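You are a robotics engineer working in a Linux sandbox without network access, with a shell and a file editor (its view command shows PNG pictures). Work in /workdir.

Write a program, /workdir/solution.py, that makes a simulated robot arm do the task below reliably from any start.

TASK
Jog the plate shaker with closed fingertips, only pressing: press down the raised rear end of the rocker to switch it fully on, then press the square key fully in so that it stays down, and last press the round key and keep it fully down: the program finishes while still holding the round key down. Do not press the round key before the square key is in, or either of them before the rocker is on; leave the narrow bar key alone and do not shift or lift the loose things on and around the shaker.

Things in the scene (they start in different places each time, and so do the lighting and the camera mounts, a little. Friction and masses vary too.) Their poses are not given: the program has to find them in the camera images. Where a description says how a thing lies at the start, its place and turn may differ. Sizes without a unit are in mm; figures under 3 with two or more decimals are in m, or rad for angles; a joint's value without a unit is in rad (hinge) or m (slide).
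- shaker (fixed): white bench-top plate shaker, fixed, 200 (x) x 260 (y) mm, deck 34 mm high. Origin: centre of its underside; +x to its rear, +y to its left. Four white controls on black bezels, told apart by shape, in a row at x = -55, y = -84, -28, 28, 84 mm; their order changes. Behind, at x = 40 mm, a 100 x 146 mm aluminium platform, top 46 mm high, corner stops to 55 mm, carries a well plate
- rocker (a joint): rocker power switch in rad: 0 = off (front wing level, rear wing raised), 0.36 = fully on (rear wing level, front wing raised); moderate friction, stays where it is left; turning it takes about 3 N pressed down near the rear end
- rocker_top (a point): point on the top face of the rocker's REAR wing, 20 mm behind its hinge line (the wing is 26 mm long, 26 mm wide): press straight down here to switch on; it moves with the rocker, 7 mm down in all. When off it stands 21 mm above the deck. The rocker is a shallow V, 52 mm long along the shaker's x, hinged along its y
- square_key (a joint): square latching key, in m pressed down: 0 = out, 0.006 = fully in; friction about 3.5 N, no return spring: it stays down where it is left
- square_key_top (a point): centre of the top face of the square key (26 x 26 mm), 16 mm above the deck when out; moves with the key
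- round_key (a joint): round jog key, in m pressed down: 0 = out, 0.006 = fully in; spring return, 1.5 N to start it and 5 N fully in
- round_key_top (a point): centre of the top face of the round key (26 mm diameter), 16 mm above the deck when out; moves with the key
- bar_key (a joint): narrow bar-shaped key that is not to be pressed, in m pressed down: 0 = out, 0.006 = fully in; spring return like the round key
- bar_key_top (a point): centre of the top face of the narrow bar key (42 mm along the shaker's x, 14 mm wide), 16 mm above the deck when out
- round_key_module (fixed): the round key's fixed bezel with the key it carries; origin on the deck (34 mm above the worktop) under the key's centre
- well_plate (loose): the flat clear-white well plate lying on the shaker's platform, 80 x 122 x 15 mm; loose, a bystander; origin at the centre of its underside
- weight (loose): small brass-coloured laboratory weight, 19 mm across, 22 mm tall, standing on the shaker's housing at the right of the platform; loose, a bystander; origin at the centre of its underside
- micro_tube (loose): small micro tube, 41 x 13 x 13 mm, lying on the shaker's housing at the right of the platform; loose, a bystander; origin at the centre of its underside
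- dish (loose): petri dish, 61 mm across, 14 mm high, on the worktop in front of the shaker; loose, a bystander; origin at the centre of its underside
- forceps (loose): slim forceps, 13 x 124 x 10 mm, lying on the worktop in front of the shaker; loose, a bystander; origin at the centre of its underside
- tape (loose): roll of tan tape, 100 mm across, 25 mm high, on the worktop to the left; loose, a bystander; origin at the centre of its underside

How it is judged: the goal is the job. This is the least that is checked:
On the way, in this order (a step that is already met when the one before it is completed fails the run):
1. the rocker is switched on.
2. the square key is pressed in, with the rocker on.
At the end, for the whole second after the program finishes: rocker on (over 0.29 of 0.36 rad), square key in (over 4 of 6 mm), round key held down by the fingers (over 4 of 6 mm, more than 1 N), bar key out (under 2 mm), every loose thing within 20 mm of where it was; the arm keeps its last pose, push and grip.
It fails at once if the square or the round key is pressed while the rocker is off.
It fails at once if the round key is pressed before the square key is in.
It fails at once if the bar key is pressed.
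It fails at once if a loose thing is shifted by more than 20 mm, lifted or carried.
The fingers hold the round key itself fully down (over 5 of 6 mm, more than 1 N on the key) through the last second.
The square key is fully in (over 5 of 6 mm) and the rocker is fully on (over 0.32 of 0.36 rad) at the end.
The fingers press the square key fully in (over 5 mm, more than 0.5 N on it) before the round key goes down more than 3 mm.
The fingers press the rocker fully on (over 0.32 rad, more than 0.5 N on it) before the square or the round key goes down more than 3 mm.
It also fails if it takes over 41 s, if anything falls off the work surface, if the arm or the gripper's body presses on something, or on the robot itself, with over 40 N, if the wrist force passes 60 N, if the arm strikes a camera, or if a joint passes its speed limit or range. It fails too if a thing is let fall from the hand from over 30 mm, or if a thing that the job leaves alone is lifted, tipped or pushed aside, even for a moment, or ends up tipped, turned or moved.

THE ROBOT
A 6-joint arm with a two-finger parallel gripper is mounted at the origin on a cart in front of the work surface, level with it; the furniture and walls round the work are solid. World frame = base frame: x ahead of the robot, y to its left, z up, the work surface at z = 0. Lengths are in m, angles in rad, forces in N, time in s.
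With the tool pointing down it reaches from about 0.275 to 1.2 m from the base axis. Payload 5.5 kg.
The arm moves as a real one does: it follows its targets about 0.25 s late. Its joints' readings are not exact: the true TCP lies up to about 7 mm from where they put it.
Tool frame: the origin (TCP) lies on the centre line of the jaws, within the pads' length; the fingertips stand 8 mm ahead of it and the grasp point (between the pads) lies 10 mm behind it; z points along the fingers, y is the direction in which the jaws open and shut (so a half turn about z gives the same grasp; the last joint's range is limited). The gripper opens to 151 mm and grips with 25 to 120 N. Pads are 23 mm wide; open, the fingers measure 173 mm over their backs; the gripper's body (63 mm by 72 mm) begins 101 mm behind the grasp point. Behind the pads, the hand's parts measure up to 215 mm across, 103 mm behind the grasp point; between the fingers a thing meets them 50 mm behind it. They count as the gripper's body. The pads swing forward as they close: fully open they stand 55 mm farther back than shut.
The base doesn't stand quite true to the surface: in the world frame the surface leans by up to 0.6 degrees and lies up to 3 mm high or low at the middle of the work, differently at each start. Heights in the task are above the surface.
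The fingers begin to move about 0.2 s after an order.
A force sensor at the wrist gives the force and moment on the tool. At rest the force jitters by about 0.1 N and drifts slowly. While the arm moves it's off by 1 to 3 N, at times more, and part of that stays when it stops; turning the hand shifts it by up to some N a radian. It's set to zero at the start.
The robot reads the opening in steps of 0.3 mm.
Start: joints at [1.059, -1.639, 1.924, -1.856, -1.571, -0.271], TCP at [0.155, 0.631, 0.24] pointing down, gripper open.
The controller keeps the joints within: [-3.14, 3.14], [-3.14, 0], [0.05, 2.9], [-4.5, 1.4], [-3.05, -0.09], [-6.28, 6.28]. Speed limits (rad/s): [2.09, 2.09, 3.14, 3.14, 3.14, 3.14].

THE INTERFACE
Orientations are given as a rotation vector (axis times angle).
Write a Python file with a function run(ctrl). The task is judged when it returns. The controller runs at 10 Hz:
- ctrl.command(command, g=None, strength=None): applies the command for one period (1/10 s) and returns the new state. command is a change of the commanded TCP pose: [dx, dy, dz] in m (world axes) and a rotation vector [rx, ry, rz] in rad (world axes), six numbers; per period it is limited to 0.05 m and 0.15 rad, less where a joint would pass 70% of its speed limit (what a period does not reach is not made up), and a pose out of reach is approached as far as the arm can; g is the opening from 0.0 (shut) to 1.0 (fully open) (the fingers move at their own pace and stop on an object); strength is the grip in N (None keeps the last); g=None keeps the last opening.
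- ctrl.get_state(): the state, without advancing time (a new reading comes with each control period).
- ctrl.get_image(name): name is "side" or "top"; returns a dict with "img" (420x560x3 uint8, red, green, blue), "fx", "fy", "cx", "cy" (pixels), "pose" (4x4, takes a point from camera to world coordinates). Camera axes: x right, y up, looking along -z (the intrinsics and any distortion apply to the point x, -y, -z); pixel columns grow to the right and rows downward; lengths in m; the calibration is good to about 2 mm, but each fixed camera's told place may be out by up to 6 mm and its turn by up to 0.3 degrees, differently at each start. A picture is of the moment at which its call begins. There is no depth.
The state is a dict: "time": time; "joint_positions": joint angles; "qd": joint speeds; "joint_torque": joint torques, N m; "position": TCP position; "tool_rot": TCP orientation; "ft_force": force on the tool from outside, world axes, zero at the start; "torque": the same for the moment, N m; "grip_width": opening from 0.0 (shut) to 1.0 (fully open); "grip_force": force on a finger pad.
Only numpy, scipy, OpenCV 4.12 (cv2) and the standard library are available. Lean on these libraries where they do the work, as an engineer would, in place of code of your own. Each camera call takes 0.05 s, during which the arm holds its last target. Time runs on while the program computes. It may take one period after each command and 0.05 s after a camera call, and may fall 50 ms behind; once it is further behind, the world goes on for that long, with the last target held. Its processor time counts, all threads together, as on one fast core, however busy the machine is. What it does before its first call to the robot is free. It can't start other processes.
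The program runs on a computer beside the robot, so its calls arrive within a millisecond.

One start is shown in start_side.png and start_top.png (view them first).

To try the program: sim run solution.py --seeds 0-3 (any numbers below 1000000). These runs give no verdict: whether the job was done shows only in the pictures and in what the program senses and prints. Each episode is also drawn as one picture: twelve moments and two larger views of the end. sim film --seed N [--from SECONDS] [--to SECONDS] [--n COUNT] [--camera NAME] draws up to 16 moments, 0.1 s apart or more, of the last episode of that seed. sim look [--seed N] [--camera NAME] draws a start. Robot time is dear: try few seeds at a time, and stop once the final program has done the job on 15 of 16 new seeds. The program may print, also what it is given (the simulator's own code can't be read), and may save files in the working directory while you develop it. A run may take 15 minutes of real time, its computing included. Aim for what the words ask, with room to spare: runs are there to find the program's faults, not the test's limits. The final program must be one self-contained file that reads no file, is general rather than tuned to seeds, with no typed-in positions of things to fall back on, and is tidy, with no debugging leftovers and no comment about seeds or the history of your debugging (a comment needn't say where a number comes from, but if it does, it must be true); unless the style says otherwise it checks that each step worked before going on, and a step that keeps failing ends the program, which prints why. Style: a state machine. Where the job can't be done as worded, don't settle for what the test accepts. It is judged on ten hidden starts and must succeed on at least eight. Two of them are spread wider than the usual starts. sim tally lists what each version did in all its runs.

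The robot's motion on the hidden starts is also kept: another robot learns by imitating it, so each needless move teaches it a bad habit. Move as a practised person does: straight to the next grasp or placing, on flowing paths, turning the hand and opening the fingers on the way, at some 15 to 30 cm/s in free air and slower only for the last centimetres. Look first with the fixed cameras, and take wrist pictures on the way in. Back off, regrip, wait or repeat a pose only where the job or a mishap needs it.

View /workdir/start_side.png

View /workdir/start_top.png

```bash
cd /workdir; ls -la; sim --help; sim run --help; sim look --help; nproc
```

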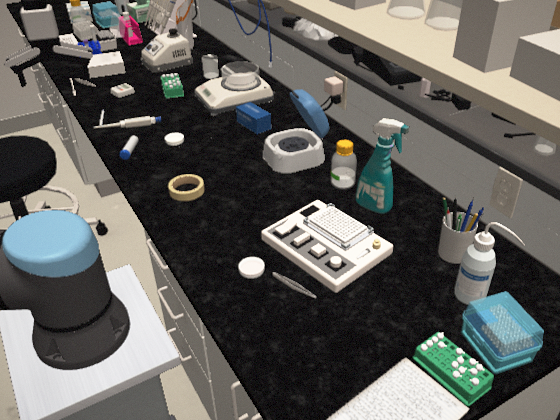

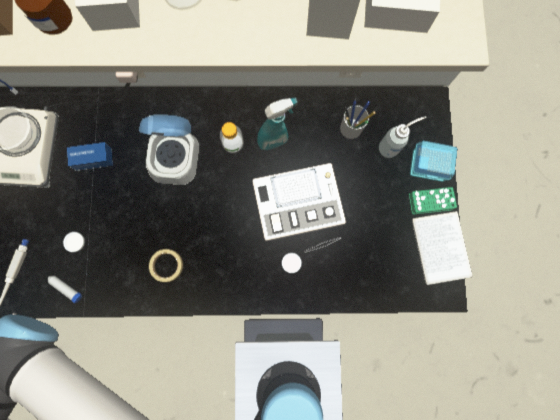

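```text
total 808
drwxr-xr-x  3 agent agent   4096 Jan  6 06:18 .
drwxr-xr-x 23 root  root    4096 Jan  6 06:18 ..
drwxr-xr-x  2 agent agent   4096 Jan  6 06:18 pics
-rw-r--r--  1 agent agent 459860 Jan  1  1970 start_side.png
-rw-r--r--  1 agent agent 351386 Jan  1  1970 start_top.png
usage: sim [-h] {run,look,film,tally} ...

positional arguments:
  {run,look,film,tally}

options:
  -h, --help            show this help message and exit
usage: sim run [-h] [--seeds SEEDS] [--film] program

positional arguments:
  program

options:
  -h, --help     show this help message and exit
  --seeds SEEDS
  --film
usage: sim look [-h] [--seed SEED] [--camera CAMERA]

options:
  -h, --help       show this help message and exit
  --seed SEED
  --camera CAMERA
4
```

```bash
cd /workdir; mkdir -p data; cat > grab.py <<'E'
import numpy as np, pickle, glob
def run(ctrl):
    n=len(glob.glob('/workdir/data/s*.pkl'))
    d={k:ctrl.get_image(k) for k in ('side','top')}
    d['top2']=ctrl.get_image('top')
    d['state']=ctrl.get_state()
    np.set_printoptions(precision=4,suppress=True)
    for k in ('side','top'): print({a:b for a,b in d[k].items() if a!='img'})
    print(d['state'])
    import time
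    pickle.dump(d,open('/workdir/data/s%d.pkl'%time.time_ns(),'wb'))
E
sim run grab.py --seeds 0-1; ls data pics; python3 -c "import cv2,scipy,matplotlib;print(scipy.__version__)"
```

```text
seed 0: ran (1.45 s)
  peaks (forces smoothed over 0.04 s; joint_speed as a share of its limit): {'wrist_N': 0.04, 'joint_speed': 0.0}
  printed:
    {'fx': 544.6143376658159, 'fy': 544.6143376658159, 'cx': 289.27889999453004, 'cy': 213.8946103831297, 'pose': array([[ 0.8446,  0.3423, -0.4116, -0.0217],
           [-0.5349,  0.5071, -0.6759, -0.869 ],
           [-0.0227,  0.791 ,  0.6114,  0.8679],
           [ 0.    ,  0.    ,  0.    ,  1.    ]])}
    {'fx': 430.1905229382935, 'fy': 430.1905229382935, 'cx': 283.55216676035417, 'cy': 210.13232022498192, 'pose': array([[ 0.0026,  0.9851, -0.1719,  0.3103],
           [-1.    ,  0.002 , -0.0037,  0.0389],
           [-0.0033,  0.1719,  0.9851,  1.3618],
           [ 0.    ,  0.    ,  0.    ,  1.    ]])}
    {'time': 0.15, 'joint_positions': array([ 1.059 , -1.6387,  1.9242, -1.8563, -1.5708, -0.271 ]), 'qd': array([-0.0007, -0.0002, -0.0009,  0.0005, -0.0015, -0.    ]), 'joint_torque': array([  0.0344, -41.1249, -47.0083,  -4.4856,   0.0113,   0.0192]), 'position': array([0.155 , 0.6313, 0.24  ]), 'tool_rot': array([ 2.4721,  1.9386, -0.    ]), 'ft_force': array([-0.0058,  0.091 , -0.0661]), 'torque': array([ 0.001 ,  0.0034, -0.0051]), 'grip_force': 0.0, 'grip_width': 0.9990716180371354}
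seed 1: ran (1.45 s)
  peaks (forces smoothed over 0.04 s; joint_speed as a share of its limit): {'wrist_N': 0.04, 'joint_speed': 0.0}
  printed:
    {'fx': 544.6143376658159, 'fy': 544.6143376658159, 'cx': 289.27889999453004, 'cy': 213.8946103831297, 'pose': array([[ 0.8523,  0.3469, -0.3914,  0.0031],
           [-0.5228,  0.5435, -0.6567, -0.8587],
           [-0.0151,  0.7644,  0.6446,  0.898 ],
           [ 0.    ,  0.    ,  0.    ,  1.    ]])}
    {'fx': 430.1905229382935, 'fy': 430.1905229382935, 'cx': 283.55216676035417, 'cy': 210.13232022498192, 'pose': array([[-0.0191,  0.99  , -0.1396,  0.3211],
           [-0.9998, -0.0182,  0.0072,  0.0365],
           [ 0.0046,  0.1397,  0.9902,  1.3561],
           [ 0.    ,  0.    ,  0.    ,  1.    ]])}
    {'time': 0.15, 'joint_positions': array([ 1.059 , -1.6387,  1.9242, -1.8563, -1.5708, -0.271 ]), 'qd': array([-0.0005, -0.0001, -0.0004, -0.001 , -0.0015,  0.0002]), 'joint_torque': array([ -0.4261, -40.3217, -47.1274,  -4.5076,  -0.0082,  -0.0195]), 'position': array([0.155 , 0.6313, 0.24  ]), 'tool_rot': array([-2.4722, -1.9385, -0.    ]), 'ft_force': array([ 0.0373, -0.0272, -0.0067]), 'torque': array([-0.0031, -0.0027,  0.0069]), 'grip_force': 0.0, 'grip_width': 0.9990716180371354}
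2 run
data:
s1799216383442739673.pkl
s1799216383471577442.pkl

pics:
Traceback (most recent call last):
  File "<string>", line 1, in <module>
    import cv2,scipy,matplotlib;print(scipy.__version__)
    ^^^^^^^^^^^^^^^^^^^^^^^^^^^
ModuleNotFoundError: No module named 'matplotlib'
```

```bash
cd /workdir; sim run grab.py --seeds 2-11 | grep -c ran; ls data pics . ; cat > view.py <<'E'
import pickle,glob,cv2,numpy as np
fs=sorted(glob.glob('data/s*.pkl'))
def proj(c,P):
    T=np.linalg.inv(c['pose']);p=P@T[:3,:3].T+T[:3,3]
    return np.stack([c['cx']+c['fx']*p[...,0]/-p[...,2],c['cy']-c['fy']*p[...,1]/-p[...,2]],-1)
for cam in ('top','side'):
    t=[]
    for f in fs:
        c=pickle.load(open(f,'rb'))[cam]
        print(c.keys())
        u,v=proj(c,np.array([.62,0,.03])).astype(int)
        t.append(cv2.resize(c['img'][v-80:v+80,u-100:u+100,::-1],None,fx=2.5,fy=2.5,interpolation=cv2.INTER_CUBIC))
    cv2.imwrite(f'v_{cam}.png',np.vstack([np.hstack(t[i:i+4]) for i in range(0,12,4)]))
E
python3 view.py | head -1
```

View /workdir/v_top.png

View /workdir/v_side.png

```text
10
.:
data
grab.py
pics
start_side.png
start_top.png

data:
s1799216383442739673.pkl
s1799216383471577442.pkl
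s1799216414546341970.pkl
s1799216414926621710.pkl
s1799216414992556827.pkl
s1799216415144096599.pkl
s1799216428090327578.pkl
s1799216429832037884.pkl
s1799216431919119724.pkl
s1799216434684818068.pkl
s1799216438174576098.pkl
s1799216441380402112.pkl

pics:
dict_keys(['img', 'fx', 'fy', 'cx', 'cy', 'pose'])
```

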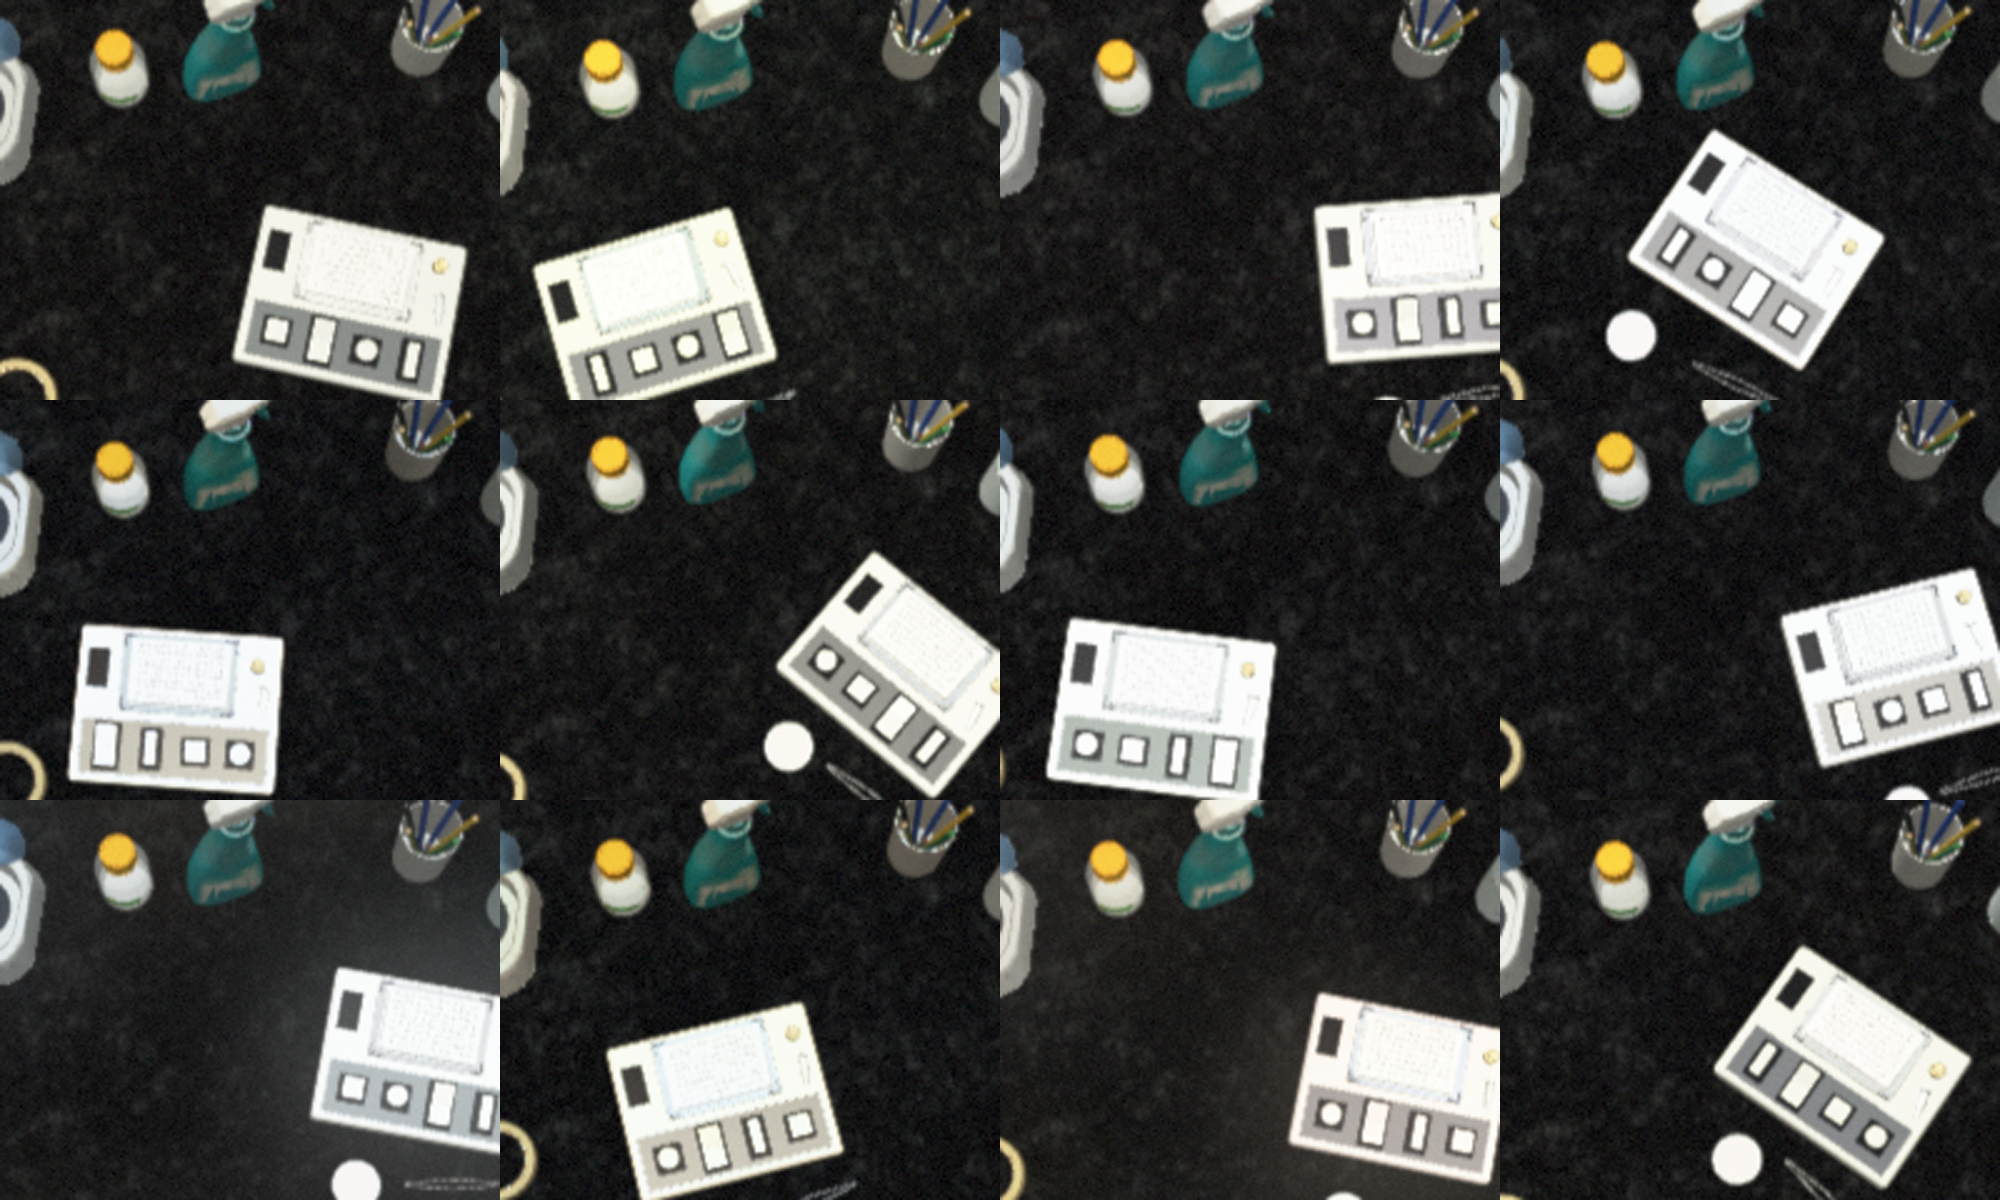

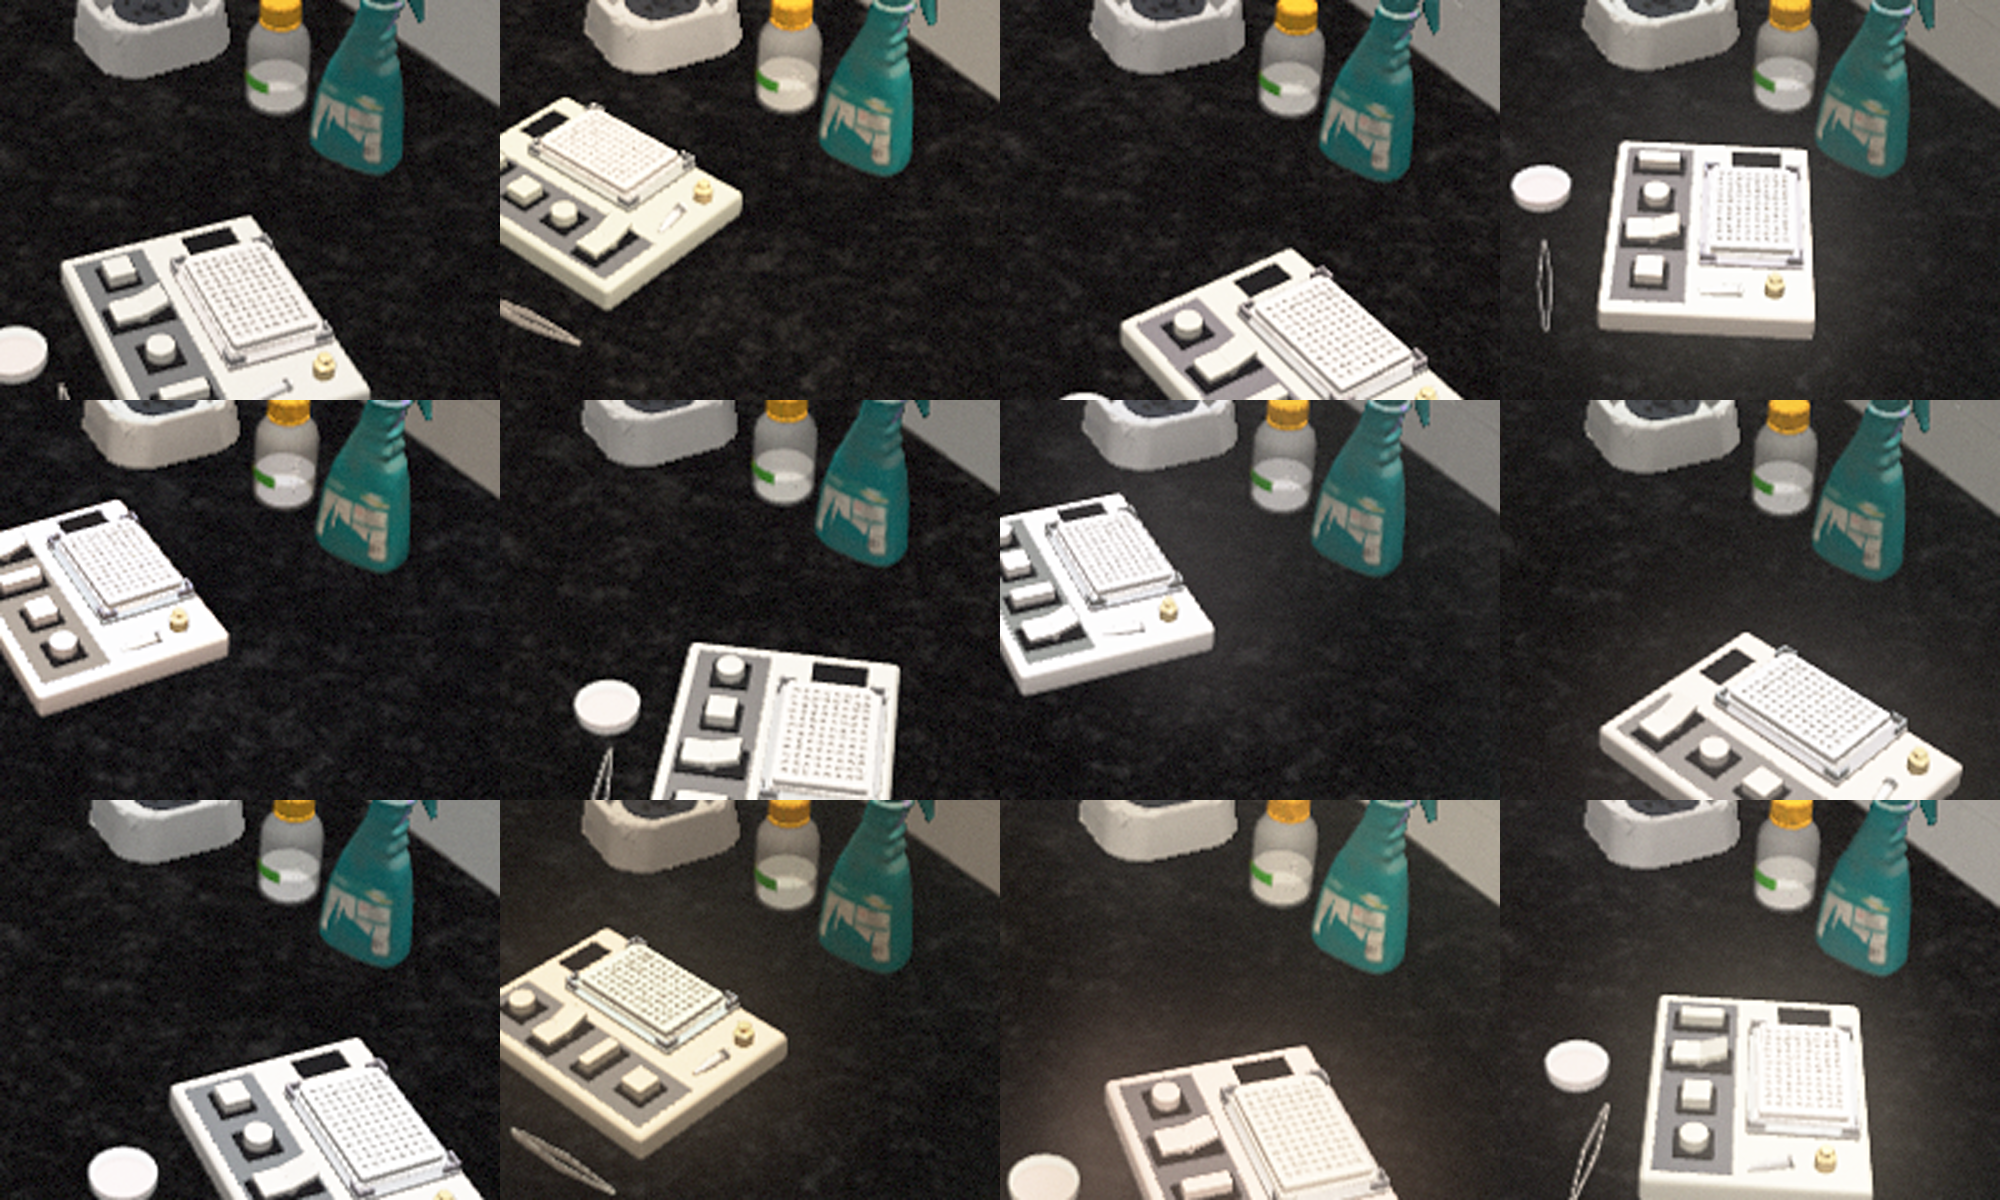

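```bash
cd /workdir; cat > p1.py <<'E'
import pickle,glob,cv2,numpy as np
from scipy.optimize import least_squares
from scipy.ndimage import map_coordinates
np.set_printoptions(precision=4,suppress=True,linewidth=150)
def proj(c,P):
    p=(P-c['pose'][:3,3])@c['pose'][:3,:3]
    return np.stack([c['cx']+c['fx']*p[...,0]/-p[...,2],c['cy']-c['fy']*p[...,1]/-p[...,2]],-1)
def back(c,uv,z):
    d=np.stack([(uv[...,0]-c['cx'])/c['fx'],-(uv[...,1]-c['cy'])/c['fy'],-np.ones(uv.shape[:-1])],-1)@c['pose'][:3,:3].T
    o=c['pose'][:3,3]
    return o+d*((z-o[2])/d[...,2])[...,None]
def W(p,L):
    c,s=np.cos(p[2]),np.sin(p[2])
    return L@np.array([[c,s,0],[-s,c,0],[0,0,1]])+[p[0],p[1],0]
def coarse(c):
    g=c['img'].min(2)
    m=(g>150).astype(np.uint8)
    out=[]
    for k in cv2.findContours(m,cv2.RETR_LIST,cv2.CHAIN_APPROX_NONE)[0]:
        if len(k)<100: continue
        P=back(c,k[:,0].astype(float),.034)[:,:2].astype(np.float32)
        (x,y),(w,h),a=cv2.minAreaRect(P*1000)
        if w>h: w,h,a=h,w,a+90
        a=(a+90)%180-90
        out.append((abs(w-200)+abs(h-260),x/1e3,y/1e3,np.radians(a),w,h))
    return min(out)
def rect(c,p,z,res=.0005,hx=.12,hy=.15):
    X,Y=np.meshgrid(np.arange(hx,-hx,-res),np.arange(hy,-hy,-res),indexing='ij')
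    uv=proj(c,W(p,np.stack([X,Y,X*0+z],-1))).astype(np.float32)
    return cv2.remap(c['img'],uv,None,cv2.INTER_CUBIC)
if __name__=='__main__':
    t=[];s=[]
    for f in sorted(glob.glob('data/s*.pkl')):
        d=pickle.load(open(f,'rb'));r=coarse(d['top']);print(np.array(r))
        t.append(rect(d['top'],r[1:4],.034));s.append(rect(d['side'],r[1:4],.034))
    cv2.imwrite('v.png',np.vstack([np.hstack(t[:3]),np.hstack(s[:3]),np.hstack([np.mean(t,0),np.mean(s,0),s[3]])]).astype(np.uint8)[...,::-1])
E
python3 p1.py
```

View /workdir/v.png

```text
[  2.5778   0.4896  -0.1221  -0.2139 199.7462 257.6759]
[  3.8768   0.4837   0.1244   0.2795 198.7267 257.3965]
[  2.3463   0.5215  -0.2123   0.0617 199.9071 257.7466]
[  3.1935   0.5603  -0.0027  -0.6037 198.8405 257.9659]
[  2.6068   0.4844   0.1     -0.0916 199.6994 257.6939]
[  1.7653   0.5205  -0.188   -0.7361 199.7532 258.4816]
[  1.9413   0.4844   0.1131  -0.1373 200.7625 258.8212]
[  1.2574   0.5388  -0.1865   0.262  200.251  258.9936]
[  1.2142   0.548   -0.2197  -0.1637 200.1432 258.929 ]
[  3.396    0.4918   0.0408   0.2234 198.8944 257.7096]
[  3.5376   0.503   -0.1892  -0.2321 199.4075 257.0549]
[  5.0257   0.5419  -0.1121  -0.6028 198.4014 256.573 ]
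```

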